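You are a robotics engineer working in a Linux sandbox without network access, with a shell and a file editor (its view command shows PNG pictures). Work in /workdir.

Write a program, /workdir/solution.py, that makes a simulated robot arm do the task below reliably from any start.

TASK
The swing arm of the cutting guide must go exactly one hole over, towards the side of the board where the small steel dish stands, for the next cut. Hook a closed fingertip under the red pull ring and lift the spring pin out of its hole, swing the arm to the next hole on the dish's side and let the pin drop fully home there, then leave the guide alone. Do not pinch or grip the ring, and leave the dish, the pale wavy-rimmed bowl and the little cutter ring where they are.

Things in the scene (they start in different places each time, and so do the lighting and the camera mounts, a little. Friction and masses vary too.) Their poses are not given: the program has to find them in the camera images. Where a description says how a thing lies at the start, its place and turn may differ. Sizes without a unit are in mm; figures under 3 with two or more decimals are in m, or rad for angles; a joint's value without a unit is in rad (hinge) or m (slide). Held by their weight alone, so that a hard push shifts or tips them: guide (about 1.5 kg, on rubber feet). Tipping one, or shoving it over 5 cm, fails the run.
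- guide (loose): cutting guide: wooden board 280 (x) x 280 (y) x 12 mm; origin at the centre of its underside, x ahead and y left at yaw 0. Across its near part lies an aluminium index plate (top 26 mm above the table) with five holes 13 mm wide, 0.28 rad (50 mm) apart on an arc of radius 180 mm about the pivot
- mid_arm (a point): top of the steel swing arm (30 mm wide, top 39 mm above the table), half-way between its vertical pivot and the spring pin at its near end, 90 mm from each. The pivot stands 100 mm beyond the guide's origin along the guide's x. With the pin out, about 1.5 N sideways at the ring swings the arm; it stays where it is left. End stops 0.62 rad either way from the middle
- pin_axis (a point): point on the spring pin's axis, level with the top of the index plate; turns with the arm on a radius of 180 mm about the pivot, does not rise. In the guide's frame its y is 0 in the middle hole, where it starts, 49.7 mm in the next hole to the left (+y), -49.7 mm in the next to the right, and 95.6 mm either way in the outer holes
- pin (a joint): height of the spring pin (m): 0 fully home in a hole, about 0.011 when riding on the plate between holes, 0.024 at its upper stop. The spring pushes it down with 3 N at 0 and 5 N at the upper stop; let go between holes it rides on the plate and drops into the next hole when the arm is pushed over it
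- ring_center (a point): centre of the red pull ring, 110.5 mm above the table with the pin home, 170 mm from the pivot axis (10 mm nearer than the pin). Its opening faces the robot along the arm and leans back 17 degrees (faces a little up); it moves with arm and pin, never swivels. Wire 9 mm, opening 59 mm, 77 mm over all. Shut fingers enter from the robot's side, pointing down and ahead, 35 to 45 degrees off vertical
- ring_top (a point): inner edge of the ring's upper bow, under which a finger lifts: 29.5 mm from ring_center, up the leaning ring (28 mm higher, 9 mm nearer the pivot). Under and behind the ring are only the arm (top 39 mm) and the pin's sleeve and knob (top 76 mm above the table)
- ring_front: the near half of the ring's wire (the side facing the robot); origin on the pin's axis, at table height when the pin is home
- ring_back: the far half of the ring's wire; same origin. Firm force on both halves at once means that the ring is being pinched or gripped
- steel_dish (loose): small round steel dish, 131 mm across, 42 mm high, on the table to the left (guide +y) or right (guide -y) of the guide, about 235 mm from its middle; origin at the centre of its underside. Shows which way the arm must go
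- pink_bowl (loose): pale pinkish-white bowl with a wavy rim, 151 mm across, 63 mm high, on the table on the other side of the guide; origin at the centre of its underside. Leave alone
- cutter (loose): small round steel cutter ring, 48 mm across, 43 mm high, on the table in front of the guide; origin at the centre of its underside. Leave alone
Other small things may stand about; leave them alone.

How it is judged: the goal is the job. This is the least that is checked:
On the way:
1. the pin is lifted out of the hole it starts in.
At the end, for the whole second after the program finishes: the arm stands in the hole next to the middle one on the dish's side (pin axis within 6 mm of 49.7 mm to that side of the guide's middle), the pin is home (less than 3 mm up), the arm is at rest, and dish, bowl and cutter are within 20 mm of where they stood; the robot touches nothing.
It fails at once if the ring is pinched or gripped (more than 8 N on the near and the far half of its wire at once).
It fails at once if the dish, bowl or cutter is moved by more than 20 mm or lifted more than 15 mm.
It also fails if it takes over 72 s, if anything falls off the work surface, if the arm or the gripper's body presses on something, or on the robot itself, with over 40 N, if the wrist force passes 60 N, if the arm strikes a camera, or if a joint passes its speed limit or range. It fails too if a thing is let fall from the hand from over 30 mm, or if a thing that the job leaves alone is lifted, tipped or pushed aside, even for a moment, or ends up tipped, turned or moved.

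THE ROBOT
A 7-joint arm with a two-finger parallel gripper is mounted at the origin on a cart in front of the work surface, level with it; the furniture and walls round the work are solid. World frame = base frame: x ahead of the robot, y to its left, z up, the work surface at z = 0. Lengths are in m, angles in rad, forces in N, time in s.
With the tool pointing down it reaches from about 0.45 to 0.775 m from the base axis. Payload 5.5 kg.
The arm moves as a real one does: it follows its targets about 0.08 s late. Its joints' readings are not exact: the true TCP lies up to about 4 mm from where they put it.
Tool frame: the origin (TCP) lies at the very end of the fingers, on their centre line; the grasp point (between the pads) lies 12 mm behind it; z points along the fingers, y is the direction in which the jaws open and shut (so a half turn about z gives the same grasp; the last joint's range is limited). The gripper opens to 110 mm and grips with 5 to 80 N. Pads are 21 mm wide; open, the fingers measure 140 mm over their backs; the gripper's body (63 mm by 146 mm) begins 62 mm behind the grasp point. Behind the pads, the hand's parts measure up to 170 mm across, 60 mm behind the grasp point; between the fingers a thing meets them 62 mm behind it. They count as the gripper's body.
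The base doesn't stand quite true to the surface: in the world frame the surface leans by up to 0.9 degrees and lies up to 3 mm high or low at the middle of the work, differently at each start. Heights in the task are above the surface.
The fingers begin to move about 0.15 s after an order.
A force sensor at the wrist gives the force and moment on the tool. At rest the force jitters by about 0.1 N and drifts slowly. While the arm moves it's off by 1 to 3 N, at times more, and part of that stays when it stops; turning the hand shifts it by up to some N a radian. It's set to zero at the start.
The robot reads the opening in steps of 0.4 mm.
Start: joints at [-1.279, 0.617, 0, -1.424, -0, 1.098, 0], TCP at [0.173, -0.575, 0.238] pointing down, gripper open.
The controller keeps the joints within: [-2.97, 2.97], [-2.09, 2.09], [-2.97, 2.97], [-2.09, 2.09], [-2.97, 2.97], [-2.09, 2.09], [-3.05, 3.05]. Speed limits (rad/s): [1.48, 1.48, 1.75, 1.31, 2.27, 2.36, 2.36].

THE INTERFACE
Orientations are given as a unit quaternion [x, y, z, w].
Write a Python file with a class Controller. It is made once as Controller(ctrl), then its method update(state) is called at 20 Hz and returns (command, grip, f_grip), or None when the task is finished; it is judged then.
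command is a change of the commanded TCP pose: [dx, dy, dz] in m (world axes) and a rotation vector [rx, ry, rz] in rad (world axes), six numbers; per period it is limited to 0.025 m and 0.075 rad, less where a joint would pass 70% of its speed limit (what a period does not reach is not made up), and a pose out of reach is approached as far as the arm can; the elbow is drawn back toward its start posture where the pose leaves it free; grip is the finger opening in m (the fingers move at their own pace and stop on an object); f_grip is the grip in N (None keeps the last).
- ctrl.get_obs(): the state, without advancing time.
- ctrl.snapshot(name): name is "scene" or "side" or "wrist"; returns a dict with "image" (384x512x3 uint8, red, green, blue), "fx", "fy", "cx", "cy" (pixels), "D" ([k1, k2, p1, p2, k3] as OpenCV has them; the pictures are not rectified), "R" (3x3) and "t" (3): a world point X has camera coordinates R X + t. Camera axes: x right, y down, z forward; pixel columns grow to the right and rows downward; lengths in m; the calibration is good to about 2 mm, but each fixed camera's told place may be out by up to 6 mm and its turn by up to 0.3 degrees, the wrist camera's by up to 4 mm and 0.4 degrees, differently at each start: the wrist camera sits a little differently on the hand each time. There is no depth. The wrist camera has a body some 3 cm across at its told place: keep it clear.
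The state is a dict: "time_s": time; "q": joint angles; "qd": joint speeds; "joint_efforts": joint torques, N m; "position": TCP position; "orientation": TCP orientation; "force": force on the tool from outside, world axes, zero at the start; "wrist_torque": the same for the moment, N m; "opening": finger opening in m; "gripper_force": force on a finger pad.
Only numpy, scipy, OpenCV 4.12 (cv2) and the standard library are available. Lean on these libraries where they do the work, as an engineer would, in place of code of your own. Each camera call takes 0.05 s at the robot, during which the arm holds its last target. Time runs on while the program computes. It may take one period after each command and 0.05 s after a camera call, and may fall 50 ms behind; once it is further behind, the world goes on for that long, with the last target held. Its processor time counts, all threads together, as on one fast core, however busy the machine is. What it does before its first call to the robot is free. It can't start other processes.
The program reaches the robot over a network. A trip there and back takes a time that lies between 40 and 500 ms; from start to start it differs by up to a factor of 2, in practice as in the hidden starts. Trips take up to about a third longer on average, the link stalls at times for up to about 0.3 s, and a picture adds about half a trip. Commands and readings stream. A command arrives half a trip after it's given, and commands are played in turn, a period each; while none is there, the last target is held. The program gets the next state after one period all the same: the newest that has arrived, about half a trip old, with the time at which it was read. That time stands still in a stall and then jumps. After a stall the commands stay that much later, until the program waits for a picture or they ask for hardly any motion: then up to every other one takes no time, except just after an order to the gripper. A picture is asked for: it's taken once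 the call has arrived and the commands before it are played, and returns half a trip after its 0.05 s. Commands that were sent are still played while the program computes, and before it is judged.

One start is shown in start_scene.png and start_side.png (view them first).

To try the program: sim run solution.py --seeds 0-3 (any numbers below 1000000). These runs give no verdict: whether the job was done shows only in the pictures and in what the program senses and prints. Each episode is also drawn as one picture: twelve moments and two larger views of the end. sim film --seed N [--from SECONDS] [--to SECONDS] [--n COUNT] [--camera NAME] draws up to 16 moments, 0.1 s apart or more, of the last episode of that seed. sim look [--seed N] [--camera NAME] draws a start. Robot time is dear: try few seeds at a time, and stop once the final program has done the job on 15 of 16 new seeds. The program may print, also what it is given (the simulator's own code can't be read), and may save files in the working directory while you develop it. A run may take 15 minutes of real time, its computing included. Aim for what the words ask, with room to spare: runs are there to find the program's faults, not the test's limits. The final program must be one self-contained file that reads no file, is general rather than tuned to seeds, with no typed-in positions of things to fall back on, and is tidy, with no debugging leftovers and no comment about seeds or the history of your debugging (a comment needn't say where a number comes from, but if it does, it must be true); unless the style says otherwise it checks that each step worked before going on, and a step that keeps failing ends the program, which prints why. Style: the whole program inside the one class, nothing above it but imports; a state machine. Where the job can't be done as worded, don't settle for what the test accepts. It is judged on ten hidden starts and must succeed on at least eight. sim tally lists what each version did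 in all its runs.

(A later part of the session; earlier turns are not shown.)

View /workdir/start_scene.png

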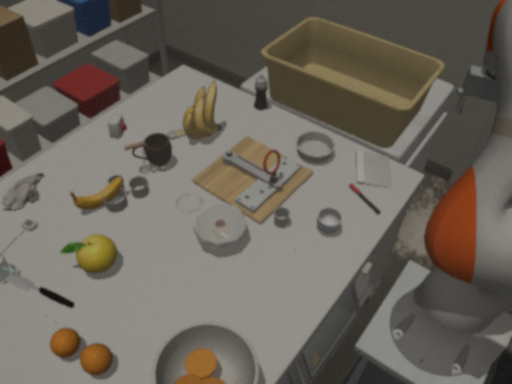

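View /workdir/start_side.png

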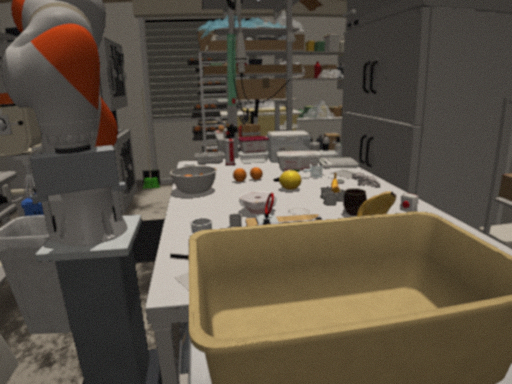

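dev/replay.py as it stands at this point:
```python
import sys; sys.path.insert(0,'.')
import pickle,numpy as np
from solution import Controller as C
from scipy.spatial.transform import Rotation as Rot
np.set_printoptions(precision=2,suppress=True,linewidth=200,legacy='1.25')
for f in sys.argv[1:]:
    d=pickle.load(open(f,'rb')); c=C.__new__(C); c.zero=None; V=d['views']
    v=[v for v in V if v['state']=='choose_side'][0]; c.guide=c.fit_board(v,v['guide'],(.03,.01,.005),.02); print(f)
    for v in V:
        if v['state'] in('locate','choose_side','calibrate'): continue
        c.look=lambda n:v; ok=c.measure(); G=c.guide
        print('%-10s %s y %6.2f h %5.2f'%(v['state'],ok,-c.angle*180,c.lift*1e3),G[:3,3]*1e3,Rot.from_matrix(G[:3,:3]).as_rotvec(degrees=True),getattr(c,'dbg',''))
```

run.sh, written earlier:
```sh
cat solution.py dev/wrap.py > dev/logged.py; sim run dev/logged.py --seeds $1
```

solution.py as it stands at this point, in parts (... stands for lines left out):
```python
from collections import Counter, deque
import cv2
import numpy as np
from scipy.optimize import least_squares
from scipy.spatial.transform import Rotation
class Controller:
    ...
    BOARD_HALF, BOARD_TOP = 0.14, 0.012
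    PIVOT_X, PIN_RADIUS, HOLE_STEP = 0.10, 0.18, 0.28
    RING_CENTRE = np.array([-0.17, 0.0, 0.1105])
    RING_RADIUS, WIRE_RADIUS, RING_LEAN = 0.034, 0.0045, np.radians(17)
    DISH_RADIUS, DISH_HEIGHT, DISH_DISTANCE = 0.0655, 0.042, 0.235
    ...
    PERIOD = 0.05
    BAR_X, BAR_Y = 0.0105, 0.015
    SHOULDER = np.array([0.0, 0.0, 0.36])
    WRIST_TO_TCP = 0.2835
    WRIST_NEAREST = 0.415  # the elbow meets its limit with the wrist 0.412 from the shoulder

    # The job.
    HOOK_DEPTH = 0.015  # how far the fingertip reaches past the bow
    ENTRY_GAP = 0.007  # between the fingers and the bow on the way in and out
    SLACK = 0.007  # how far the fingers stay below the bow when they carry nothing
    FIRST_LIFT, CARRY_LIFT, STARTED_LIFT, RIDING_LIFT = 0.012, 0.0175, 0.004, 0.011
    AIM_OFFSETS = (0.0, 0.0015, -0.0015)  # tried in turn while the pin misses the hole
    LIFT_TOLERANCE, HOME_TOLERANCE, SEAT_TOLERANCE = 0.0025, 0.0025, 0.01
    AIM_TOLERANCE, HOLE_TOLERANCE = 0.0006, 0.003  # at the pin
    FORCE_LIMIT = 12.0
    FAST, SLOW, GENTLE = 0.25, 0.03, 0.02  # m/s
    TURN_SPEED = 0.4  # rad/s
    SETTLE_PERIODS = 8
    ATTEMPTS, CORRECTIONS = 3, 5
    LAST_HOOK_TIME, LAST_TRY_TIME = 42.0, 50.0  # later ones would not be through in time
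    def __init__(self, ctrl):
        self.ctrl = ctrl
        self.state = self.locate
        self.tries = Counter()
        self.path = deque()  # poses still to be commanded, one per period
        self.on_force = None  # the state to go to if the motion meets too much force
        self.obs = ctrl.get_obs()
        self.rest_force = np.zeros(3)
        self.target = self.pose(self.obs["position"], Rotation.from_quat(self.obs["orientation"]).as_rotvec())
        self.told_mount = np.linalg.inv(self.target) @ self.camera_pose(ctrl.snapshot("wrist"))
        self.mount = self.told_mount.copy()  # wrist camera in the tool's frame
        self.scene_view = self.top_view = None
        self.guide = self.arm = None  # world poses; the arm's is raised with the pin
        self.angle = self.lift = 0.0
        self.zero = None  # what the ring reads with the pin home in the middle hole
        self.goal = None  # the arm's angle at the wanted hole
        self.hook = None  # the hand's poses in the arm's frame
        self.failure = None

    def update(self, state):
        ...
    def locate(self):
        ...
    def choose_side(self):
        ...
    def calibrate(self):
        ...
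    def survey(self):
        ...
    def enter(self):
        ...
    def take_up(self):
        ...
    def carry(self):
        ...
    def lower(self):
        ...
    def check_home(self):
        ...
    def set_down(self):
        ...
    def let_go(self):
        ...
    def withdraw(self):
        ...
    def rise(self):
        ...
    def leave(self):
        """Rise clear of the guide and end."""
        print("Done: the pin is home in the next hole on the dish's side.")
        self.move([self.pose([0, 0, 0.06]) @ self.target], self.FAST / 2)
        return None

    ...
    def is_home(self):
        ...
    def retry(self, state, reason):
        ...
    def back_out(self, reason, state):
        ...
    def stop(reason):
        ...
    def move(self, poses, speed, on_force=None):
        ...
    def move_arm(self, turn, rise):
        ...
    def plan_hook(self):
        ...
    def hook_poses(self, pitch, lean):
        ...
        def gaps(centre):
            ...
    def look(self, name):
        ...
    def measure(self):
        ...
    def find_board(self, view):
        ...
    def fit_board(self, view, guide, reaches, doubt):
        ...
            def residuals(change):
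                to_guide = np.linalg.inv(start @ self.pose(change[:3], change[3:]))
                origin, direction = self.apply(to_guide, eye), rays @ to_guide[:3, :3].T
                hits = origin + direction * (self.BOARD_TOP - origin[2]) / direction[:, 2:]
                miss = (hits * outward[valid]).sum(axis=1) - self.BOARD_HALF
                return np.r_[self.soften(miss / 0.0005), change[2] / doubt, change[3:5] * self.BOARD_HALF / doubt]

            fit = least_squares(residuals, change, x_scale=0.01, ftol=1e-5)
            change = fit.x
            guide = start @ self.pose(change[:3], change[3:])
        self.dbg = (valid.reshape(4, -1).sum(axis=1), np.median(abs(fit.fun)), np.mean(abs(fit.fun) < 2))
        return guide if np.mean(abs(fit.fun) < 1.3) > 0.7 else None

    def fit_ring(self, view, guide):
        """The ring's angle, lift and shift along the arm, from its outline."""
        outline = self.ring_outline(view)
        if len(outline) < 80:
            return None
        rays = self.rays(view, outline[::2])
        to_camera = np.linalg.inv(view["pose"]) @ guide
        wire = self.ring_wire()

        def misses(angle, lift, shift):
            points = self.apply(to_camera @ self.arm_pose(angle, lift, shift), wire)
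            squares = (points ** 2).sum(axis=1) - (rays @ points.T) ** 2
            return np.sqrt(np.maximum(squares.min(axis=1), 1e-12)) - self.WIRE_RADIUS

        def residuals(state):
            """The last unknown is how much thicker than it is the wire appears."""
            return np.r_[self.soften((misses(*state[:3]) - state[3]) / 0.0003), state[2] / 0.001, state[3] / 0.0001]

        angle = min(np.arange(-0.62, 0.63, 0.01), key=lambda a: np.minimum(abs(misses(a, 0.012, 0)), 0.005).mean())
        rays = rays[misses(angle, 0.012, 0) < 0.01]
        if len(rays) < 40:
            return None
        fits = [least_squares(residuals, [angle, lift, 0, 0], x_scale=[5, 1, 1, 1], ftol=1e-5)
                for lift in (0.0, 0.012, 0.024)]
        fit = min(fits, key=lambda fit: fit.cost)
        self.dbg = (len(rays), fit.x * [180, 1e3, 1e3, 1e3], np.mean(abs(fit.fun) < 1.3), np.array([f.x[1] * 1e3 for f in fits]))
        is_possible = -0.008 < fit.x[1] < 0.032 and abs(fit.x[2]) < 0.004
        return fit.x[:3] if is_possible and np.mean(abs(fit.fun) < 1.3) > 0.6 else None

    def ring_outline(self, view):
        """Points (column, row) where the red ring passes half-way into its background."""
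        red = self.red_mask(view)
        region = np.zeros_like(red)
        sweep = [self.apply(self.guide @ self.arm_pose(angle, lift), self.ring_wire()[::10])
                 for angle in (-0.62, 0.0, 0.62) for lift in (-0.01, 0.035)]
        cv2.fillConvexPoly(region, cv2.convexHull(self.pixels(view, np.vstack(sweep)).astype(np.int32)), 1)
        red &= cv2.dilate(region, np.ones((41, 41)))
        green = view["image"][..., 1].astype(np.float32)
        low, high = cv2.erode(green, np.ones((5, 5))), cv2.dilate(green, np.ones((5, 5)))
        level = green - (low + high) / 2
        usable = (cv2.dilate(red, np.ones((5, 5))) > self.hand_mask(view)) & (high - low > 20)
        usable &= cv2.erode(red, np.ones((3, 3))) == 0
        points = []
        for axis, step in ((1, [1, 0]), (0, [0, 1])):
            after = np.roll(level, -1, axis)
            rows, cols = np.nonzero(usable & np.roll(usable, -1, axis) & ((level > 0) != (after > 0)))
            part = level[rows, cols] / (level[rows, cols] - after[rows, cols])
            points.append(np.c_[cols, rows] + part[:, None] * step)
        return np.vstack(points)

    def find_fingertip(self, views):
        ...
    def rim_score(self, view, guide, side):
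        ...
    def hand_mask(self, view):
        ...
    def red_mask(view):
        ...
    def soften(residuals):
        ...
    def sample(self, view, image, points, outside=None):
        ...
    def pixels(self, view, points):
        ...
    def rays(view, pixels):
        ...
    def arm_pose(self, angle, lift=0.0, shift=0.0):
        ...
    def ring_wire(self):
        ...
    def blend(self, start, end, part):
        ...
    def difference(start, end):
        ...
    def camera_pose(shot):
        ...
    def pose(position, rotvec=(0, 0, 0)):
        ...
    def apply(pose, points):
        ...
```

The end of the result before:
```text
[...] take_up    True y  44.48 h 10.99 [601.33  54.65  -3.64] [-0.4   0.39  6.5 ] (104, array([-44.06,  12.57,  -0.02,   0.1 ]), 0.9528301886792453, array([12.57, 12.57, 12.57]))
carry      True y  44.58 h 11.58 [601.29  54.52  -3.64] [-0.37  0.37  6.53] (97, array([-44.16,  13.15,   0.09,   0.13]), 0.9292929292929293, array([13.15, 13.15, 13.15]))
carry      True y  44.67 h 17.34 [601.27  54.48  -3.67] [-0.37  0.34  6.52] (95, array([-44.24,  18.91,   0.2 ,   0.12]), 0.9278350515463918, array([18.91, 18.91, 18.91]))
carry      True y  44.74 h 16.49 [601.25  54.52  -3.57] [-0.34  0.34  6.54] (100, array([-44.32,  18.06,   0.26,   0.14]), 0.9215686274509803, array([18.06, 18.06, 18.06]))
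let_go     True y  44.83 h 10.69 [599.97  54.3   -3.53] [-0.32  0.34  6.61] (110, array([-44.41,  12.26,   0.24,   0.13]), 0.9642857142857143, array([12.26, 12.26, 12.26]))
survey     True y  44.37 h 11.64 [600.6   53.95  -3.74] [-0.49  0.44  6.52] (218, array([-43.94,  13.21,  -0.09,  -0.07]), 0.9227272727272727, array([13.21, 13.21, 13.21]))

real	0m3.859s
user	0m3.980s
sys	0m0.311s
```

```bash
cd /workdir; cat > dev/edit4.py <<'E'
s=open('solution.py').read()
def rep(a,b):
    global s
    assert s.count(a)==1,a
    s=s.replace(a,b)
rep("def residuals(state):","def residuals(state, noise):")
rep("- state[3]) / 0.0003)","- state[3]) / noise)")
rep('''        fits = [least_squares(residuals, [angle, lift, 0, 0], x_scale=[5, 1, 1, 1], ftol=1e-5)
                for lift in (0.0, 0.012, 0.024)]
''','''        fits = []
        for lift in (0.0, 0.012, 0.024):
            state = [angle, lift, 0.0, 0.0]
            for noise in (0.003, 0.001, 0.0003):
                fit = least_squares(residuals, state, method="lm", ftol=1e-5, max_nfev=150, args=(noise,))
                state = fit.x
            fits.append(fit)
''')
rep("self.soften(miss / 0.0005)","self.soften(miss / (0.1 * reach))")
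open('solution.py','w').write(s)
E
python3 dev/edit4.py; time python3 dev/replay.py data/r_* | cut -c1-32,75-; python3 dev/t1.py | head -44| sed 's/np.float64//g'
```

```text
data/r_22161944.pkl
survey     True y  -0.00 h  0.00] (157, array([ 0.99,  2.75, -0.75, -0.01]), 0.9874213836477987, array([ 2.75, 42.61, 42.61]))
enter      True y   0.30 h -0.10] (268, array([ 0.69,  2.65, -0.91, -0.02]), 0.9740740740740741, array([ 2.65,  2.65, 34.08]))
take_up    False y   0.30 h -0.14] (250, array([-3.07, 29.97, -0.98, -0.13]), 0.503968253968254, array([29.97, 29.97, 29.97]))
carry      True y   0.27 h  8.94] (228, array([ 0.72, 11.69, -0.95,  0.02]), 0.991304347826087, array([11.69, 11.69, 11.69]))
carry      True y   0.13 h 17.22] (226, array([ 0.86, 19.96, -0.94,  0.03]), 0.9956140350877193, array([ 0.  , 19.96, 19.96]))
carry      True y  51.41 h 16.30] (230, array([-50.42,  19.04,  -0.63,   0.04]), 0.9870689655172413, array([19.04, 19.04, 19.04]))
carry      True y  51.39 h 17.73] (223, array([-50.4 ,  20.47,  -0.64,   0.01]), 0.9911111111111112, array([20.47, 20.47, 20.47]))
carry      True y  50.59 h 17.40] (224, array([-49.6 ,  20.14,  -0.8 ,   0.01]), 0.9911504424778761, array([20.14, 20.14, 20.14]))
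check_home False y  50.59 h 17.49] (242, array([-53.03,  29.46,  -0.72,  -0.1 ]), 0.5122950819672131, array([29.46, 29.46, 29.46]))
survey     True y  50.59 h -1.49] (157, array([-49.6 ,   1.25,  -0.44,  -0.03]), 0.9811320754716981, array([ 1.25, 41.72, 41.72]))
data/r_22167002.pkl
survey     True y  -0.00 h  0.00] (190, array([ 0.64,  3.23, -0.03, -0.05]), 0.9791666666666666, array([0.  , 3.23, 3.23]))
enter      True y   0.06 h -0.38] (236, array([ 0.58,  2.85, -0.13, -0.03]), 0.9537815126050421, array([0.  , 2.85, 2.85]))
take_up    True y  -0.28 h -0.52] (169, array([ 0.92,  2.71, -0.48,  0.03]), 0.9824561403508771, array([0.  , 2.71, 2.71]))
survey     True y  -0.02 h -0.27] (184, array([ 0.66,  2.96,  0.03, -0.05]), 0.9731182795698925, array([0.  , 2.96, 2.96]))
enter      True y   0.07 h -0.38] (236, array([ 0.58,  2.85, -0.11, -0.04]), 0.9621848739495799, array([0.  , 2.85, 2.85]))
take_up    True y  -0.20 h -0.53] (170, array([ 0.85,  2.7 , -0.38,  0.03]), 0.9825581395348837, array([0. , 2.7, 2.7]))
survey     True y   0.06 h -0.14] (183, array([ 0.58,  3.09, -0.03, -0.05]), 0.9783783783783784, array([0.  , 3.09, 3.09]))
enter      True y   0.12 h -0.51] (238, array([ 0.53,  2.72, -0.19, -0.03]), 0.9583333333333334, array([0.  , 2.72, 2.72]))
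take_up    True y  -0.09 h -0.60] (169, array([ 0.74,  2.63, -0.37,  0.04]), 0.9649122807017544, array([0.  , 2.63, 2.63]))
survey     True y  -0.03 h -0.24] (183, array([ 0.67,  2.99, -0.02, -0.05]), 0.9783783783783784, array([0.  , 2.99, 2.99]))
data/r_22179560.pkl
survey     True y  -0.00 h  0.00] (191, array([ 0.58,  3.16,  0.01, -0.03]), 0.9792746113989638, array([0.  , 3.16, 3.16]))
enter      True y   0.06 h -0.27] (236, array([ 0.51,  2.89, -0.13, -0.04]), 0.957983193277311, array([0.  , 2.89, 2.89]))
take_up    True y  -0.29 h -0.38] (172, array([ 0.87,  2.78, -0.5 ,  0.04]), 0.9540229885057471, array([0.  , 2.78, 2.78]))
carry      True y   0.06 h  4.49] (132, array([ 0.51,  7.65, -0.23,  0.02]), 0.9925373134328358, array([0.  , 7.65, 7.65]))
carry      True y   0.11 h 17.07] (133, array([ 0.47, 20.23, -0.14,  0.01]), 0.9851851851851852, array([ 0.  , 20.23, 20.23]))
carry      True y -50.07 h 15.96] (132, array([50.65, 19.12, -0.75,  0.01]), 0.9776119402985075, array([19.12, 19.12, 19.12]))
carry      True y -50.73 h 17.79] (132, array([51.3 , 20.95, -0.84,  0.  ]), 0.9776119402985075, array([20.95, 20.95, 20.95]))
lower      True y -50.53 h  3.84] (130, array([51.11,  7.01, -1.01,  0.02]), 0.9848484848484849, array([7.01, 7.01, 7.01]))
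check_home True y -50.25 h -1.24] (142, array([50.83,  1.92, -0.62,  0.04]), 0.9861111111111112, array([1.92, 1.92, 1.92]))
survey     True y -50.38 h -1.78] (185, array([50.95,  1.38, -0.48,  0.01]), 0.9625668449197861, array([1.38, 1.38, 1.38]))
data/r_22185256.pkl
survey     True y  -0.00 h  0.00] (234, array([ 0.32,  3.25, -0.26, -0.05]), 0.8898305084745762, array([3.25, 3.25, 3.25]))
enter      True y  -0.02 h -0.62] (246, array([ 0.34,  2.62, -0.42, -0.04]), 0.9032258064516129, array([2.62, 2.62, 2.62]))
take_up    True y  -0.08 h -1.11] (105, array([ 0.4 ,  2.13, -0.72,  0.09]), 0.9252336448598131, array([2.13, 2.13, 2.13]))
carry      True y   0.02 h  9.04] (108, array([ 0.3 , 12.28, -0.4 ,  0.05]), 0.9272727272727272, array([ 0.  , 12.28, 12.28]))
carry      True y  -0.02 h 17.00] (110, array([ 0.34, 20.25, -0.53,  0.04]), 0.9107142857142857, array([20.25, 20.25, 20.25]))
carry      True y -50.28 h 17.90] (113, array([50.6 , 21.14, -0.53,  0.04]), 0.8869565217391304, array([21.14, 21.14, 21.14]))
lower      True y -50.23 h  4.01] (101, array([50.55,  7.25, -0.58,  0.05]), 0.912621359223301, array([7.25, 7.25, 7.25]))
check_home True y -50.29 h -0.53] (112, array([50.61,  2.71, -0.58,  0.08]), 0.9210526315789473, array([2.71, 2.71, 2.71]))
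survey     True y -49.48 h -0.46] (227, array([49.8 ,  2.79, -0.41, -0.02]), 0.8602620087336245, array([2.79, 2.79, 2.79]))
data/r_22194972.pkl
survey     True y  -0.00 h  0.00] (250, array([ 0.42,  1.57, -0.78, -0.03]), 0.8333333333333334, array([1.57, 1.57, 1.57]))
enter      True y   0.36 h  0.78] (246, array([ 0.06,  2.35, -0.14, -0.04]), 0.907258064516129, array([2.35, 2.35, 2.35]))
take_up    True y  -0.01 h  0.32] (106, array([ 0.43,  1.88, -0.28,  0.1 ]), 0.8703703703703703, array([1.88, 1.88, 1.88]))
carry      True y   0.17 h  9.59] (95, array([ 0.25, 11.16, -0.08,  0.1 ]), 0.8969072164948454, array([ 0.  , 11.16, 11.16]))
carry      True y   0.20 h 17.20] (93, array([ 0.22, 18.77, -0.16,  0.06]), 0.9052631578947369, array([18.77, 18.77, 18.77]))
carry      True y  44.42 h 15.4593, array([-44.  ,  17.02,   0.07,   0.12]), 0.9368421052631579, array([17.02, 17.02, 17.02]))
let_go     True y  44.64 h 10.73] (104, array([-44.22,  12.3 ,   0.12,   0.13]), 0.9811320754716981, array([12.3, 12.3, 12.3]))
survey     True y  44.43 h 11.86] (218, array([-44.01,  13.42,  -0.15,  -0.07]), 0.9136363636363637, array([13.42, 13.42, 13.42]))
enter      True y  44.50 h 11.86] (245, array([-44.08,  13.43,  -0.04,  -0.06]), 0.9230769230769231, array([13.43, 13.43, 13.43]))
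take_up    True y  44.45 h 11.02] (104, array([-44.03,  12.59,  -0.04,   0.1 ]), 0.9528301886792453, array([12.59, 12.59, 12.59]))
carry      True y  44.56 h 11.59] (97, array([-44.14,  13.16,   0.09,   0.13]), 0.9292929292929293, array([13.16, 13.16, 13.16]))
carry      True y  44.67 h 17.34] (95, array([-44.25,  18.91,   0.2 ,   0.12]), 0.9278350515463918, array([18.91, 18.91, 18.91]))
carry      True y  44.75 h 16.48] (100, array([-44.33,  18.05,   0.27,   0.14]), 0.9215686274509803, array([18.05, 18.05, 18.05]))
let_go     True y  44.81 h 10.70] (110, array([-44.39,  12.27,   0.23,   0.13]), 0.9642857142857143, array([12.27, 12.27, 12.27]))
survey     True y  44.35 h 11.65] (218, array([-43.94,  13.21,  -0.1 ,  -0.07]), 0.9227272727272727, array([13.21, 13.21, 13.21]))
coarse [650.   -55.     0.     0.     0.   -12.03] 0.6390306 0.13054132461547852
tip [-1.96  1.5   1.26] ((301.336706774497), (244.5), (6.110608959197998), (88.12821197509766), np.int64(195))

real	0m4.764s
user	0m5.094s
sys	0m0.250s
Traceback (most recent call last):
  File "/workdir/dev/t1.py", line 23, in <module>
    t=time.time(); G=c.fit_board(v,G,(.025,.01,.005) if i==0 else(.01,.005)); print(' ',sh(G),c.dbg,round(time.time()-t,3))
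                     ~~~~~~~~~~~^^^^^^^^^^^^^^^^^^^^^^^^^^^^^^^^^^^^^^^^^^^^
TypeError: Controller.fit_board() missing 1 required positional argument: 'doubt'
```

```bash
cd /workdir; cat > dev/edit5.py <<'E'
s=open('solution.py').read()
a=s.index("    def fit_ring("); b=s.index("        green = view")
s=s[:a]+'''    def fit_ring(self, view, guide):
        """The ring's angle, lift and shift along the arm: roughly by its area, finely by its outline."""
        to_camera = np.linalg.inv(view["pose"]) @ guide
        wire = self.ring_wire()

        def distances(rays, angle, lift, shift=0.0):
            """How far each ray passes from the wire's middle line."""
            points = self.apply(to_camera @ self.arm_pose(angle, lift, shift), wire)
            squares = (points ** 2).sum(axis=1) - (rays @ points.T) ** 2
            return np.sqrt(np.maximum(squares.min(axis=1), 1e-12))

        red = self.red_mask(view)
        area = np.argwhere(red)[::10, ::-1]
        if len(area) < 40:
            return None
        area = self.rays(view, area)
        angle = min(np.arange(-0.62, 0.63, 0.02), key=lambda a: np.minimum(distances(area, a, 0.012), 0.01).mean())
        area = area[distances(area, angle, 0.012) < 0.02]
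        outline = self.ring_outline(view, red)
        if len(area) < 40 or len(outline) < 80:
            return None
        rough = least_squares(lambda state: distances(area, *state) / self.WIRE_RADIUS, [angle, 0.012], ftol=1e-4).x
        outline = self.rays(view, outline[::2])
        outline = outline[distances(outline, *rough) < 0.01]

        def residuals(change, noise):
            """The last unknown is how much too thick the wire appears."""
            miss = distances(outline, *(rough + change[:2]), change[2]) - self.WIRE_RADIUS - change[3]
            return np.r_[self.soften(miss / noise), change[2] / 0.001, change[3] / 0.0001]

        change = np.zeros(4)
        for noise in (0.001, 0.0003):
            fit = least_squares(residuals, change, x_scale=[0.005, 0.001, 0.001, 0.0002], ftol=1e-5, args=(noise,))
            change = fit.x
        ring = np.r_[rough, 0.0] + change[:3]
        self.dbg = (len(outline), ring * [180, 1e3, 1e3], round(np.mean(abs(fit.fun) < 1.3), 2), change * [180, 1e3, 1e3, 1e3])
        is_possible = -0.008 < ring[1] < 0.032 and abs(ring[2]) < 0.004
        return ring if is_possible and len(outline) > 40 and np.mean(abs(fit.fun) < 1.3) > 0.65 else None

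    def ring_outline(self, view, red):
        """Points (column, row) where the picture passes half-way from red to its background."""
'''+s[b:]
open('solution.py','w').write(s)
E
python3 dev/edit5.py; time python3 dev/replay.py data/r_* | cut -c1-32,73-; sed -i 's/G=c.fit_board(v,G,(.025,.01,.005) if i==0 else(.01,.005))/G=c.fit_board(v,G,*(((.03,.01,.005),.02) if i==0 else((.012,.005),.0005)))/' dev/t1.py; python3 dev/t1.py | head -44| sed 's/np.float64//g'
```

```text
data/r_22161944.pkl
survey     True y  -0.00 h  0.0025] (156, array([ 0.98,  2.62, -0.72]), 0.99, array([-0.02, -0.55, -0.72, -0.01]))
enter      True y   0.29 h  0.0324] (268, array([ 0.69,  2.65, -0.91]), 0.97, array([-0.26,  0.85, -0.91, -0.02]))
take_up    True y   0.34 h -0.3222] (250, array([ 0.64,  2.3 , -0.7 ]), 0.98, array([-0.29,  0.16, -0.7 ,  0.03]))
carry      True y   0.27 h  9.0623] (228, array([ 0.71, 11.68, -0.93]), 0.99, array([-0.17,  0.84, -0.93,  0.02]))
carry      True y   0.13 h 17.3426] (226, array([ 0.85, 19.95, -0.94]), 1.0, array([-0.2 ,  0.78, -0.94,  0.03]))
carry      True y  51.43 h 16.463 ] (229, array([-50.45,  19.08,  -0.63]), 0.99, array([ 0.13,  0.07, -0.63,  0.03]))
carry      True y  51.39 h 18.0329] (222, array([-50.41,  20.65,  -0.69]), 1.0, array([-0.13,  0.27, -0.69,  0.01]))
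carry      True y  50.59 h 17.6129] (225, array([-49.61,  20.23,  -0.82]), 0.99, array([-0.16,  0.63, -0.82,  0.02]))
check_home True y  50.43 h -0.803 ] (242, array([-49.45,   1.82,  -0.51]), 0.99, array([-0.07, -0.27, -0.51,  0.03]))
survey     True y  50.54 h -1.3728] (156, array([-49.56,   1.25,  -0.35]), 0.97, array([-0.26, -1.02, -0.35, -0.01]))
data/r_22167002.pkl
survey     True y  -0.00 h  0.0056] (189, array([ 0.66,  3.22, -0.02]), 0.95, array([-0.08, -3.48, -0.02, -0.05]))
enter      True y   0.08 h -0.3756] (236, array([ 0.58,  2.85, -0.13]), 0.95, array([-0.75, -3.07, -0.13, -0.03]))
take_up    True y  -0.26 h -0.5055] (169, array([ 0.92,  2.71, -0.48]), 0.98, array([ -0.61, -12.39,  -0.48,   0.03]))
survey     True y  -0.02 h -0.1256] (184, array([0.68, 3.1 , 0.01]), 0.98, array([-0.75, -3.74,  0.01, -0.05]))
enter      True y   0.09 h -0.3757] (236, array([ 0.58,  2.85, -0.11]), 0.96, array([-0.16, -2.61, -0.11, -0.04]))
take_up    True y  -0.18 h -0.5256] (170, array([ 0.85,  2.7 , -0.38]), 0.98, array([ -0.91, -11.27,  -0.38,   0.03]))
survey     True y   0.07 h -0.3156] (183, array([ 0.6 ,  2.91, -0.01]), 0.98, array([-0.05, -3.83, -0.01, -0.05]))
enter      True y   0.14 h -0.5058] (238, array([ 0.53,  2.72, -0.19]), 0.96, array([-0.16, -2.39, -0.19, -0.03]))
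take_up    True y  -0.07 h -0.5955] (169, array([ 0.74,  2.63, -0.37]), 0.96, array([ -1.01, -11.59,  -0.37,   0.04]))
survey     True y   0.01 h -0.3556] (183, array([ 0.65,  2.86, -0.  ]), 0.97, array([-0.85, -4.  , -0.  , -0.05]))
data/r_22179560.pkl
survey     True y  -0.00 h  0.0056] (191, array([0.55, 3.12, 0.  ]), 0.97, array([-0.77, -3.75,  0.  , -0.03]))
enter      True y   0.04 h -0.2357] (236, array([ 0.51,  2.89, -0.13]), 0.96, array([-0.12, -2.56, -0.13, -0.04]))
take_up    True y  -0.31 h -0.3457] (172, array([ 0.87,  2.78, -0.5 ]), 0.95, array([ -0.97, -10.53,  -0.5 ,   0.04]))
carry      True y   0.04 h  4.5354] (132, array([ 0.51,  7.65, -0.23]), 0.99, array([ -0.85, -11.67,  -0.23,   0.02]))
carry      True y   0.09 h 17.1255] (133, array([ 0.47, 20.23, -0.14]), 0.99, array([ -1.43, -11.9 ,  -0.14,   0.01]))
carry      True y -50.10 h 16.0148] (132, array([50.65, 19.12, -0.75]), 0.98, array([ -0.53, -10.69,  -0.75,   0.01]))
carry      True y -50.75 h 17.845 ] (132, array([51.3 , 20.95, -0.84]), 0.98, array([-0.5 , -9.77, -0.84,  0.  ]))
lower      True y -50.55 h  3.8952] (130, array([51.11,  7.01, -1.01]), 0.98, array([-0.31, -9.87, -1.01,  0.02]))
check_home True y -50.27 h -1.2058] (142, array([50.83,  1.92, -0.62]), 0.99, array([ -0.83, -11.26,  -0.62,   0.04]))
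survey     True y -50.40 h -1.7451] (185, array([50.95,  1.38, -0.48]), 0.96, array([ 0.16, -1.5 , -0.48,  0.01]))
data/r_22185256.pkl
survey     True y  -0.00 h  0.0048] (234, array([ 0.37,  3.27, -0.26]), 0.86, array([ 2.53, -7.68, -0.26, -0.04]))
enter      True y  -0.02 h -0.6044] (248, array([ 0.39,  2.67, -0.4 ]), 0.9, array([ 2.61, -6.52, -0.4 , -0.03]))
take_up    True y  -0.09 h -1.195 ] (103, array([ 0.47,  2.08, -0.75]), 0.91, array([ 4.62, -5.68, -0.75,  0.08]))
carry      True y   0.10 h  9.0247] (108, array([ 0.28, 12.29, -0.4 ]), 0.92, array([ 3.12, -4.15, -0.4 ,  0.05]))
carry      True y  -0.00 h 16.935 ] (109, array([ 0.37, 20.2 , -0.53]), 0.9, array([ 2.58, -3.5 , -0.53,  0.05]))
carry      True y -50.22 h 17.8745] (113, array([50.6 , 21.14, -0.53]), 0.89, array([ 3.26, -4.84, -0.53,  0.04]))
lower      True y -50.18 h  3.9847] (101, array([50.55,  7.25, -0.58]), 0.91, array([ 2.99, -3.01, -0.58,  0.05]))
check_home True y -50.24 h -0.5647] (112, array([50.61,  2.71, -0.58]), 0.92, array([ 2.76, -2.97, -0.58,  0.08]))
survey     True y -49.42 h -0.4831] (227, array([49.8 ,  2.79, -0.41]), 0.86, array([ 2.51, -8.08, -0.41, -0.02]))
data/r_22194972.pkl
survey     True y  -0.00 h  0.0037] (250, array([ 0.39,  1.58, -0.79]), 0.84, array([ 0.96, -5.97, -0.79, -0.03]))
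enter      True y   0.29 h  0.6833] (247, array([ 0.11,  2.26, -0.14]), 0.9, array([ 2.18, -6.09, -0.14, -0.05]))
take_up    True y  -0.03 h  0.303 ] (106, array([ 0.43,  1.88, -0.28]), 0.87, array([ 6.46, -9.19, -0.28,  0.1 ]))
carry      True y   0.15 h  9.5732] (95, array([ 0.25, 11.16, -0.08]), 0.9, array([ 5.54, -8.96, -0.08,  0.1 ]))
carry      True y   0.17 h 17.1933] (93, array([ 0.22, 18.77, -0.16]), 0.91, array([ 4.6 , -8.76, -0.16,  0.06]))
carry      True y  44.48 h 15.62 (99, array([-44.09,  17.21,   0.08]), 0.94, array([ 4.4 , -7.26,  0.08,  0.09]))
let_go     True y  44.62 h 10.7253] (104, array([-44.22,  12.3 ,   0.12]), 0.98, array([ 2.95, -2.23,  0.12,  0.13]))
survey     True y  44.42 h 11.8545] (223, array([-44.02,  13.44,  -0.15]), 0.89, array([ 1.97, -6.64, -0.15, -0.07]))
enter      True y  44.36 h 11.7646] (246, array([-43.97,  13.34,  -0.02]), 0.9, array([ 2.4 , -5.81, -0.02, -0.05]))
take_up    True y  44.44 h 10.985 ] (104, array([-44.05,  12.56,  -0.03]), 0.96, array([ 5.04, -7.81, -0.03,  0.11]))
carry      True y  44.51 h 11.4353] (96, array([-44.12,  13.01,   0.07]), 0.94, array([ 4.53, -6.47,  0.07,  0.13]))
carry      True y  44.59 h 17.2053] (96, array([-44.19,  18.78,   0.2 ]), 0.92, array([ 4.48, -7.01,  0.2 ,  0.13]))
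carry      True y  44.80 h 16.6554] (102, array([-44.4 ,  18.24,   0.29]), 0.94, array([ 4.56, -6.67,  0.29,  0.13]))
let_go     True y  44.78 h 10.686 ] (108, array([-44.38,  12.27,   0.23]), 0.95, array([ 3.06, -2.18,  0.23,  0.13]))
survey     True y  44.34 h 11.6452] (217, array([-43.94,  13.23,  -0.11]), 0.9, array([ 2.08, -7.9 , -0.11, -0.06]))
coarse [650.   -55.     0.     0.     0.   -12.03] 0.6390306 0.11048197746276855
tip [-1.96  1.5   1.26] ((301.336706774497), (244.5), (6.110608959197998), (88.12821197509766), np.int64(195))
  [659.19 -59.14  -4.91   0.56   0.51 -11.02] (array([53, 53, 26, 53]), (0.23741535918718493), (1.0)) 0.033
   rims [0.43 0.83] [0.46 0.83]
  [659.4  -58.84  -4.43   0.62   0.43 -10.9 ] (array([51, 53,  6, 53]), (0.17382231124930902), (1.0)) 0.022
      ring (89, array([ 1.04,  7.95, -0.05]), (0.9), array([  2.37, -19.03,  -0.05,  -0.08])) 0.025
  [659.49 -58.9   -4.38   0.65   0.42 -10.82] (array([46, 51,  0, 53]), (0.12051616195062213), (1.0)) 0.02
      ring (178, array([ 0.63,  2.58, -0.22]), (0.98), array([-0.19, -1.3 , -0.22, -0.02])) 0.018
  [659.52 -59.17  -4.17   0.69   0.5  -10.78] (array([46, 46,  0, 48]), (0.12457836012273173), (1.0)) 0.022
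      ring (106, array([ 0.58,  2.1 , -0.59]), (1.0), array([ 1.22, -4.82, -0.59,  0.02])) 0.018
coarse [ 640.   -140.      0.      0.      0.      1.72] 0.6371173 0.1120615005493164
tip [-0.69  0.72  0.46] ((299.72737388020045), (241.5), (6.726369953155517), (99.4168701171875), np.int64(199))
  [ 638.07 -144.4    -7.63    0.27   -0.37    1.78] (array([53, 53, 25, 53]), (0.08748228754070238), (1.0)) 0.033
   rims [0.9  0.41] [0.85 0.44]
  [ 638.6  -143.39   -7.1     0.4    -0.38    1.93] (array([53, 53,  0, 53]), (0.128941101560539), (1.0)) 0.025
      ring (42, array([-0.13,  3.78, -0.19]), (1.0), array([ 3.25, -9.11, -0.19, -0.06])) 0.017
  [ 639.98 -141.94   -6.52    0.51   -0.43    2.07] (array([46, 53,  0, 53]), (0.12350410763229179), (1.0)) 0.021
      ring (187, array([-0.33,  2.46, -0.95]), (0.9), array([-0.1 ,  1.86, -0.95, -0.01])) 0.024
  [ 639.76 -142.05   -6.07    0.49   -0.5     2.07] (array([47, 47,  0, 48]), (0.14438050491707086), (1.0)) 0.02
      ring (131, array([ 0.01,  4.28, -0.8 ]), (0.87), array([ 0.47, -0.61, -0.8 ,  0.03])) 0.021
coarse [630.    30.     0.     0.     0.    10.31] 0.6447704 0.11661982536315918
tip [-1.74 -2.32  0.57] ((293.65469291684946), (243.5), (19.980917739868165), (103.30370330810547), np.int64(198))
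  [626.73  23.52  -7.08   0.15   1.07  10.33] (array([53, 53, 25, 53]), (0.22774901090931196), (1.0)) 0.03
   rims [0.31 0.91] [0.51 0.87]
  [627.07  24.76  -7.07  -0.01   1.1   10.42] (array([53, 53,  0, 53]), (0.14812170732243063), (1.0)) 0.026
      ring (array([53, 53,  0, 53]), (0.14812170732243063), (1.0)) 0.008
  [627.42  25.81  -6.92   0.11   1.13  10.49] (array([48, 46,  0, 46]), (0.11835857721397816), (1.0)) 0.022
      ring (86, array([ 0.56,  5.66, -0.65]), (0.89), array([ -0.53, -10.09,  -0.65,  -0.  ])) 0.019
  [627.49  25.8   -6.52   0.11   1.12  10.46] (array([49, 41,  0, 41]), (0.11900801107969744), (1.0)) 0.02
      ring (array([49, 41,  0, 41]), (0.11900801107969744), (1.0)) 0.008
coarse [650.   -95.     0.     0.     0.   -10.31] 0.6575255 0.12392354011535645
tip [-2.46  0.58  1.37] ((299.5302045216147), (245.5), (5.109268569946289), (84.71269989013672), np.int64(198))
  [ 654.61 -113.04   -9.94    0.24    0.26   -9.7 ] (array([53, 53, 26, 53]), (0.23122393798744545), (1.0)) 0.031
   rims [0.45 0.8 ] [0.38 0.72]
  [ 655.27 -111.76   -9.59    0.32    0.33   -9.65] (array([53, 53,  8, 53]), (0.1951727582598277), (1.0)) 0.026
      ring (72, array([ 0.6 ,  2.73, -0.54]), (0.93), array([  2.38, -14.35,  -0.54,  -0.06])) 0.021
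  [ 655.83 -111.22   -9.45    0.54    0.36   -9.61] (array([46, 51,  0, 52]), (0.15578263217479238), (1.0)) 0.027
      ring (168, array([ 0.34,  2.2 , -0.69]), (0.89), array([ 0.1 ,  0.39, -0.69, -0.01])) 0.035
  [ 655.81 -111.21   -9.2     0.6     0.39   -9.6 ] (array([46, 46,  0, 47]), (0.15447919959383938), (1.0)) 0.025
      ring (97, array([ 0.2 ,  2.13, -0.86]), (0.98), array([ 1.95, -5.41, -0.86, -0.  ])) 0.019
0 0.64 [660.   -45.   -12.03] [0.45 0.78]
     pitch 35.5 lean 0.0 off 35.5 [9.27 6.22 3.65 0.  ] 0.01
1 0.65 [630.    30.    10.31] [0.51 0.85]
     pitch 33.0 lean 14.0 off 35.5 [ 9.21  5.83  2.83 -0.  ] 0.03

real	0m3.745s
user	0m3.863s
sys	0m0.340s
Exception ignored on flushing sys.stdout:
BrokenPipeError: [Errno 32] Broken pipe
```

```bash
cd /workdir; (cat solution.py dev/wrap.py; echo "    AIM_OFFSETS=(0.005,0.003,0.0018,0.0)") > dev/miss.py; sim run dev/miss.py --seeds 8 | cut -c1-130
```

```text
seed 8: ran (36.27 s, 0.15 s of it while the program computed)
  peaks (forces smoothed over 0.04 s; joint_speed as a share of its limit): {'wrist_N': 6.22, 'joint_speed': 0.62}
  printed:
    Dish on the left; fingers 36 degrees off vertical.
      8.9 survey     ok y  -0.00 h  0.00 F [1.31 0.44 0.53] G [603.56  55.59  -4.19] q4 -2.070 (252, array([ 0.37,  1.56, -0.8 ]),
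     11.0 enter      ok y   0.23 h  0.59 F [1.33 0.54 0.76] G [603.08  55.65  -4.06] q4 -2.068 (247, array([ 0.13,  2.15, -0.11]),
     13.4 take_up    ok y  -0.00 h  0.29 F [1.19 0.36 0.47] G [602.96  55.76  -4.14] q4 -2.018 (103, array([ 0.37,  1.84, -0.3 ]),
     15.2 carry      ok y   0.18 h 10.09 F [ 0.67  1.02 -4.55] G [602.92  55.68  -4.21] q4 -2.021 (95, array([ 0.19, 11.65, -0.14]
     16.4 carry      ok y   0.09 h 17.36 F [ 0.75  0.66 -5.18] G [602.96  55.61  -4.2 ] q4 -2.021 (95, array([ 0.27, 18.92, -0.18]
     19.5 carry      ok y  44.50 h 15.78 F [-0.68 -0.75 -4.87] G [603.23  55.14  -3.72] q4 -1.865 (88, array([-44.13,  17.34,   0.
     20.4 carry      ok y  45.57 h 17.60 F [-1.14 -0.64 -5.15] G [603.16  55.08  -3.71] q4 -1.861 (93, array([-45.2 ,  19.16,   0.
     22.1 lower      ok y  45.57 h 10.27 F [0.82 0.24 0.62] G [603.07  55.06  -3.62] q4 -1.861 (100, array([-45.21,  11.82,   0.14
    The pin rests on the plate; aiming again.
     22.4 take_up    ok y  45.73 h 10.31 F [0.86 0.25 0.71] G [603.    54.96  -3.56] q4 -1.861 (101, array([-45.37,  11.86,   0.25
     23.5 carry      ok y  45.65 h 11.09 F [ 0.39  1.75 -4.03] G [603.11  54.96  -3.6 ] q4 -1.866 (99, array([-45.28,  12.65,   0.
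     24.7 carry      ok y  45.59 h 17.59 F [ 0.79  1.42 -5.22] G [603.1   54.98  -3.66] q4 -1.866 (95, array([-45.22,  19.14,   0.
     25.7 carry      ok y  46.44 h 16.73 F [-0.76 -0.92 -5.04] G [603.11  54.97  -3.66] q4 -1.859 (99, array([-46.07,  18.29,   0.
     26.6 carry      ok y  47.45 h 17.46 F [-0.81 -0.92 -5.23] G [603.09  54.92  -3.64] q4 -1.855 (103, array([-47.09,  19.02,   0
     28.1 lower      ok y  48.43 h  4.53 F [-1.32  3.22 -1.49] G [603.06  54.9   -3.55] q4 -1.854 (101, array([-48.06,   6.09,   0
     29.6 check_home ok y  48.55 h  0.13 F [0.92 0.16 0.65] G [603.03  55.    -3.58] q4 -1.853 (101, array([-48.19,   1.69,   0.16
     33.8 survey     ok y  48.52 h  1.27 F [0.96 0.23 0.45] G [603.47  54.5   -3.69] q4 -1.873 (222, array([-48.15,   2.83,  -0.05
    Done: the pin is home in the next hole on the dish's side.
    data/r_22211520.pkl shift [-1.65 -0.65  0.75]
seed 8 drawn, picture: /workdir/pics/film_12_8.png
1 run
```

```bash
cd /workdir; python3 - <<'E'
s=open('solution.py').read()
def rep(a,b):
    global s
    assert s.count(a)==1,a
    s=s.replace(a,b)
rep("(0.0, 0.0015, -0.0015)","(0.0, 0.003, -0.003)")
rep("= 0.0006, 0.003","= 0.001, 0.004")
rep("self.failure = None",'self.failure = "the pin is not home in the wanted hole"')
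rep('''print("Done: the pin is home in the next hole on the dish's side.")''','''print(f"Done: the pin is {-1e3 * self.PIN_RADIUS * np.sin(self.angle):+.1f} mm left of the middle"
              f" and {1e3 * self.lift:+.1f} mm up.")''')
open('solution.py','w').write(s)
E
sh dev/run.sh 19-20 | cut -c1-170;  sh dev/run.sh 43-44 | cut -c1-170
```

```text
seed 19: ran (29.15 s, 0.14 s of it while the program computed)
  peaks (forces smoothed over 0.04 s; joint_speed as a share of its limit): {'wrist_N': 6.05, 'joint_speed': 0.54}
  printed:
    Dish on the left; fingers 36 degrees off vertical.
      9.1 survey     ok y  -0.00 h  0.00 F [-0.18  0.1  -0.44] G [596.76 138.01  -3.74] q4 -2.055 (193, array([ 0.18,  2.19, -0.81]), 0.92, array([-0.08,  1.26, -0.81, -0
     11.3 enter      ok y   0.23 h  0.16 F [-0.41  0.19 -0.35] G [596.51 137.78  -3.41] q4 -2.064 (249, array([-0.05,  2.35, -0.82]), 0.94, array([-0.19,  0.34, -0.82,  0
     13.4 take_up    ok y   0.71 h -0.21 F [-0.39  0.35 -0.09] G [596.01 137.58  -3.2 ] q4 -2.024 (211, array([-0.53,  1.98, -0.89]), 0.98, array([ 0.3 , -2.28, -0.89,  0
     15.2 carry      ok y   0.44 h  9.81 F [-1.1   0.23 -5.41] G [596.1  137.8   -3.41] q4 -2.026 (156, array([-0.26, 12.  , -0.8 ]), 0.97, array([ 0.15, -2.62, -0.8 ,  0
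     16.6 carry      ok y   0.49 h 17.58 F [-1.12  0.42 -5.87] G [596.15 137.84  -3.54] q4 -2.026 (165, array([-0.31, 19.77, -0.77]), 0.93, array([ 0.16, -3.01, -0.77,  0
     19.7 carry      ok y  49.76 h 16.86 F [-1.57 -0.92 -5.78] G [596.27 137.16  -2.9 ] q4 -1.800 (158, array([-49.58,  19.05,  -0.51]), 0.94, array([ 0.41, -4.38, -0.51,
     21.2 lower      ok y  49.96 h  4.10 F [-1.89 -0.87 -4.6 ] G [596.05 137.16  -2.75] q4 -1.799 (160, array([-49.78,   6.29,  -0.28]), 0.95, array([ 0.73, -4.92, -0.28,
     22.7 check_home ok y  50.19 h  0.46 F [ 0.01  0.06 -0.31] G [595.91 137.1   -2.76] q4 -1.798 (202, array([-50.01,   2.65,  -0.21]), 0.97, array([ 0.74, -4.9 , -0.21,
     26.5 survey     ok y  49.99 h -0.71 F [-0.13  0.05 -0.46] G [596.55 136.64  -2.56] q4 -1.819 (190, array([-49.81,   1.48,  -0.39]), 0.89, array([-0.03, -0.84, -0.39,
    Done: the pin is +49.3 mm left of the middle and -0.7 mm up.
    data/r_22219085.pkl shift [-1.25 -1.45  0.43]
seed 20: ran (27.62 s, 0.12 s of it while the program computed)
  peaks (forces smoothed over 0.04 s; joint_speed as a share of its limit): {'wrist_N': 6.06, 'joint_speed': 0.43}
  printed:
    Dish on the right; fingers 36 degrees off vertical.
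      8.3 survey     ok y  -0.00 h  0.00 F [-0.88 -1.03 -0.55] G [ 642.05 -102.51   -2.23] q4 -2.071 (185, array([-0.31,  2.94, -0.71]), 0.9, array([ 0.12,  0.59, -0.71, 
     10.4 enter      ok y   0.37 h -0.22 F [-1.1  -1.17 -0.53] G [ 642.44 -102.45   -1.73] q4 -2.074 (250, array([-0.67,  2.72, -0.84]), 0.91, array([-0.14,  0.82, -0.84,
     12.3 take_up    ok y   0.34 h -0.53 F [-1.25 -1.13 -0.61] G [ 642.32 -102.63   -1.37] q4 -2.019 (230, array([-0.64,  2.41, -0.69]), 0.94, array([-0.58, -1.69, -0.69,
     14.2 carry      ok y   0.32 h 10.97 F [-2.18 -0.82 -5.82] G [ 642.23 -102.76   -1.59] q4 -2.020 (186, array([-0.62, 13.91, -0.68]), 0.96, array([-0.32, -1.65, -0.68,
     15.3 carry      ok y   0.31 h 17.53 F [-2.24 -0.96 -6.41] G [ 642.09 -102.8    -1.61] q4 -2.020 (185, array([-0.62, 20.46, -0.57]), 0.98, array([-0.04, -1.92, -0.57,
     18.4 carry      ok y -50.26 h 16.41 F [-2.65 -0.29 -6.31] G [ 642.07 -102.57   -0.84] q4 -1.861 (190, array([49.95, 19.34, -0.51]), 0.97, array([-0.06, -2.08, -0.51,
     19.9 lower      ok y -50.41 h  4.01 F [-2.59 -0.19 -5.15] G [ 642.08 -102.44   -0.71] q4 -1.861 (184, array([50.1 ,  6.95, -0.55]), 0.94, array([-0.11, -1.94, -0.55,
     21.3 check_home ok y -50.45 h -0.79 F [-1.   -1.43 -0.79] G [ 642.1  -102.31   -0.63] q4 -1.860 (220, array([50.14,  2.14, -0.7 ]), 0.96, array([ 0.12, -1.33, -0.7 ,
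     25.1 survey     ok y -50.34 h -0.93 F [-1.08 -1.36 -0.9 ] G [ 641.48 -102.48   -1.32] q4 -1.896 (179, array([50.03,  2.01, -0.26]), 0.92, array([-0.02, -1.33, -0.26,
    Done: the pin is -49.7 mm left of the middle and -0.9 mm up.
    data/r_22218425.pkl shift [-0.67  0.92  0.49]
seed 19 drawn, picture: /workdir/pics/film_14_19.png
seed 20 drawn, picture: /workdir/pics/film_14_20.png
2 run
seed 43: ran (28.77 s, 0.14 s of it while the program computed)
  peaks (forces smoothed over 0.04 s; joint_speed as a share of its limit): {'wrist_N': 6.1, 'joint_speed': 0.46}
  printed:
    Dish on the right; fingers 38 degrees off vertical.
      8.4 survey     ok y  -0.00 h  0.00 F [-0.41  0.1   0.01] G [661.74 -67.18  -0.31] q4 -2.071 (160, array([ 1.05,  1.96, -0.57]), 0.92, array([ 0.2 , -0.45, -0.57,  0
     10.6 enter      ok y   0.52 h  0.46 F [-0.32  0.1  -0.04] G [661.82 -67.19   0.08] q4 -2.079 (266, array([ 0.53,  2.42, -0.85]), 0.96, array([-0.22,  0.55, -0.85,  0
     12.4 take_up    ok y   0.48 h  0.19 F [-0.45  0.16 -0.1 ] G [661.26 -67.29   0.33] q4 -2.024 (238, array([ 0.57,  2.15, -0.29]), 0.99, array([ 0.62, -1.27, -0.29,  0
     14.1 carry      ok y   0.61 h 10.38 F [-0.56  0.1  -4.97] G [661.5  -67.38   0.13] q4 -2.027 (214, array([ 0.44, 12.34, -0.6 ]), 0.96, array([ 0.02, -0.36, -0.6 ,  0
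     15.3 carry      ok y   0.62 h 17.50 F [-0.61 -0.23 -5.63] G [661.59 -67.43  -0.  ] q4 -2.028 (207, array([ 0.43, 19.46, -0.7 ]), 0.99, array([-0.07,  0.08, -0.7 ,  0
     18.6 carry      ok y -49.39 h 16.19 F [-1.11  1.46 -5.49] G [662.04 -67.08   0.94] q4 -1.867 (214, array([50.44, 18.15, -0.61]), 0.98, array([ 0.03, -0.26, -0.61,  0
     19.5 carry      ok y -50.58 h 17.31 F [-0.97  1.35 -5.7 ] G [661.9  -67.04   1.03] q4 -1.863 (213, array([51.63, 19.27, -0.51]), 0.97, array([ 0.16, -0.68, -0.51,  0
     21.1 lower      ok y -50.51 h  4.07 F [-1.26  1.34 -4.57] G [661.95 -66.98   1.11] q4 -1.862 (212, array([51.56,  6.03, -0.59]), 0.98, array([-0.33, -0.43, -0.59,  0
     22.7 check_home ok y -50.81 h  0.13 F [-0.36 -0.06 -0.  ] G [661.75 -66.79   1.16] q4 -1.861 (231, array([51.87,  2.09, -0.53]), 0.98, array([-0.25, -0.56, -0.53,  0
     26.3 survey     ok y -50.99 h -0.29 F [-0.48 -0.09 -0.14] G [661.54 -66.99   0.78] q4 -1.901 (167, array([52.04,  1.67,  0.11]), 0.95, array([-0.16, -2.48,  0.11,  0
    Done: the pin is -50.3 mm left of the middle and -0.3 mm up.
    data/r_22225269.pkl shift [ 2.03  0.68 -0.86]
seed 44: ran (28.86 s, 0.1 s of it while the program computed)
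  peaks (forces smoothed over 0.04 s; joint_speed as a share of its limit): {'wrist_N': 6.5, 'joint_speed': 0.47}
  printed:
    Dish on the left; fingers 39 degrees off vertical.
      9.1 survey     ok y  -0.00 h  0.00 F [-0.75 -0.15 -0.33] G [ 677.5  -113.52   -2.62] q4 -1.991 (197, array([ 1.03,  2.3 , -1.17]), 0.96, array([-0.66,  1.92, -1.17,
     11.3 enter      ok y   0.21 h  0.24 F [-0.85 -0.25 -0.22] G [ 677.67 -113.29   -2.2 ] q4 -1.984 (265, array([ 0.81,  2.54, -0.9 ]), 0.98, array([-0.38,  0.75, -0.9 ,
     13.2 take_up    ok y   0.32 h  0.27 F [-0.96 -0.17 -0.06] G [ 677.36 -113.42   -1.82] q4 -1.931 (240, array([ 0.71,  2.57, -0.48]), 0.98, array([ 0.09, -1.16, -0.48,
     15.1 carry      ok y   0.28 h 11.89 F [-1.19 -0.03 -5.44] G [ 677.4  -113.53   -2.05] q4 -1.935 (222, array([ 0.75, 14.18, -0.76]), 0.98, array([-0.13, -0.04, -0.76,
     16.3 carry      ok y   0.25 h 17.49 F [-1.32 -0.47 -5.84] G [ 677.42 -113.6    -2.16] q4 -1.935 (219, array([ 0.77, 19.79, -0.81]), 0.97, array([-0.05,  0.12, -0.81,
     19.4 carry      ok y  50.78 h 16.80 F [-2.31 -1.25 -6.02] G [ 676.54 -114.29   -2.18] q4 -2.017 (215, array([-49.75,  19.1 ,  -0.74]), 0.98, array([ 0.01, -0.03, -0.
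     21.0 lower      ok y  50.70 h  4.04 F [-2.15 -1.08 -4.82] G [ 676.6  -114.25   -2.13] q4 -2.016 (219, array([-49.67,   6.34,  -0.75]), 0.98, array([-0.05, -0.01, -0.
       track err check_home [ 0.34  0.06  0.33 -0.12 -1.03  0.12]
     22.6 check_home ok y  50.70 h -0.61 F [-0.85  0.09 -0.21] G [ 676.51 -114.24   -2.29] q4 -2.014 (238, array([-49.67,   1.69,  -0.45]), 0.98, array([ 0.13, -0.97, -0.
     26.3 survey     ok y  50.98 h -1.24 F [-0.9  -0.04 -0.48] G [ 675.93 -114.48   -2.57] q4 -2.069 (163, array([-49.95,   1.06,  -0.23]), 0.97, array([ 0.02, -1.25, -0.
    Done: the pin is +50.3 mm left of the middle and -1.2 mm up.
    data/r_22225150.pkl shift [-1.71 -1.78  0.63]
seed 43 drawn, picture: /workdir/pics/film_16_43.png
seed 44 drawn, picture: /workdir/pics/film_16_44.png
2 run
```

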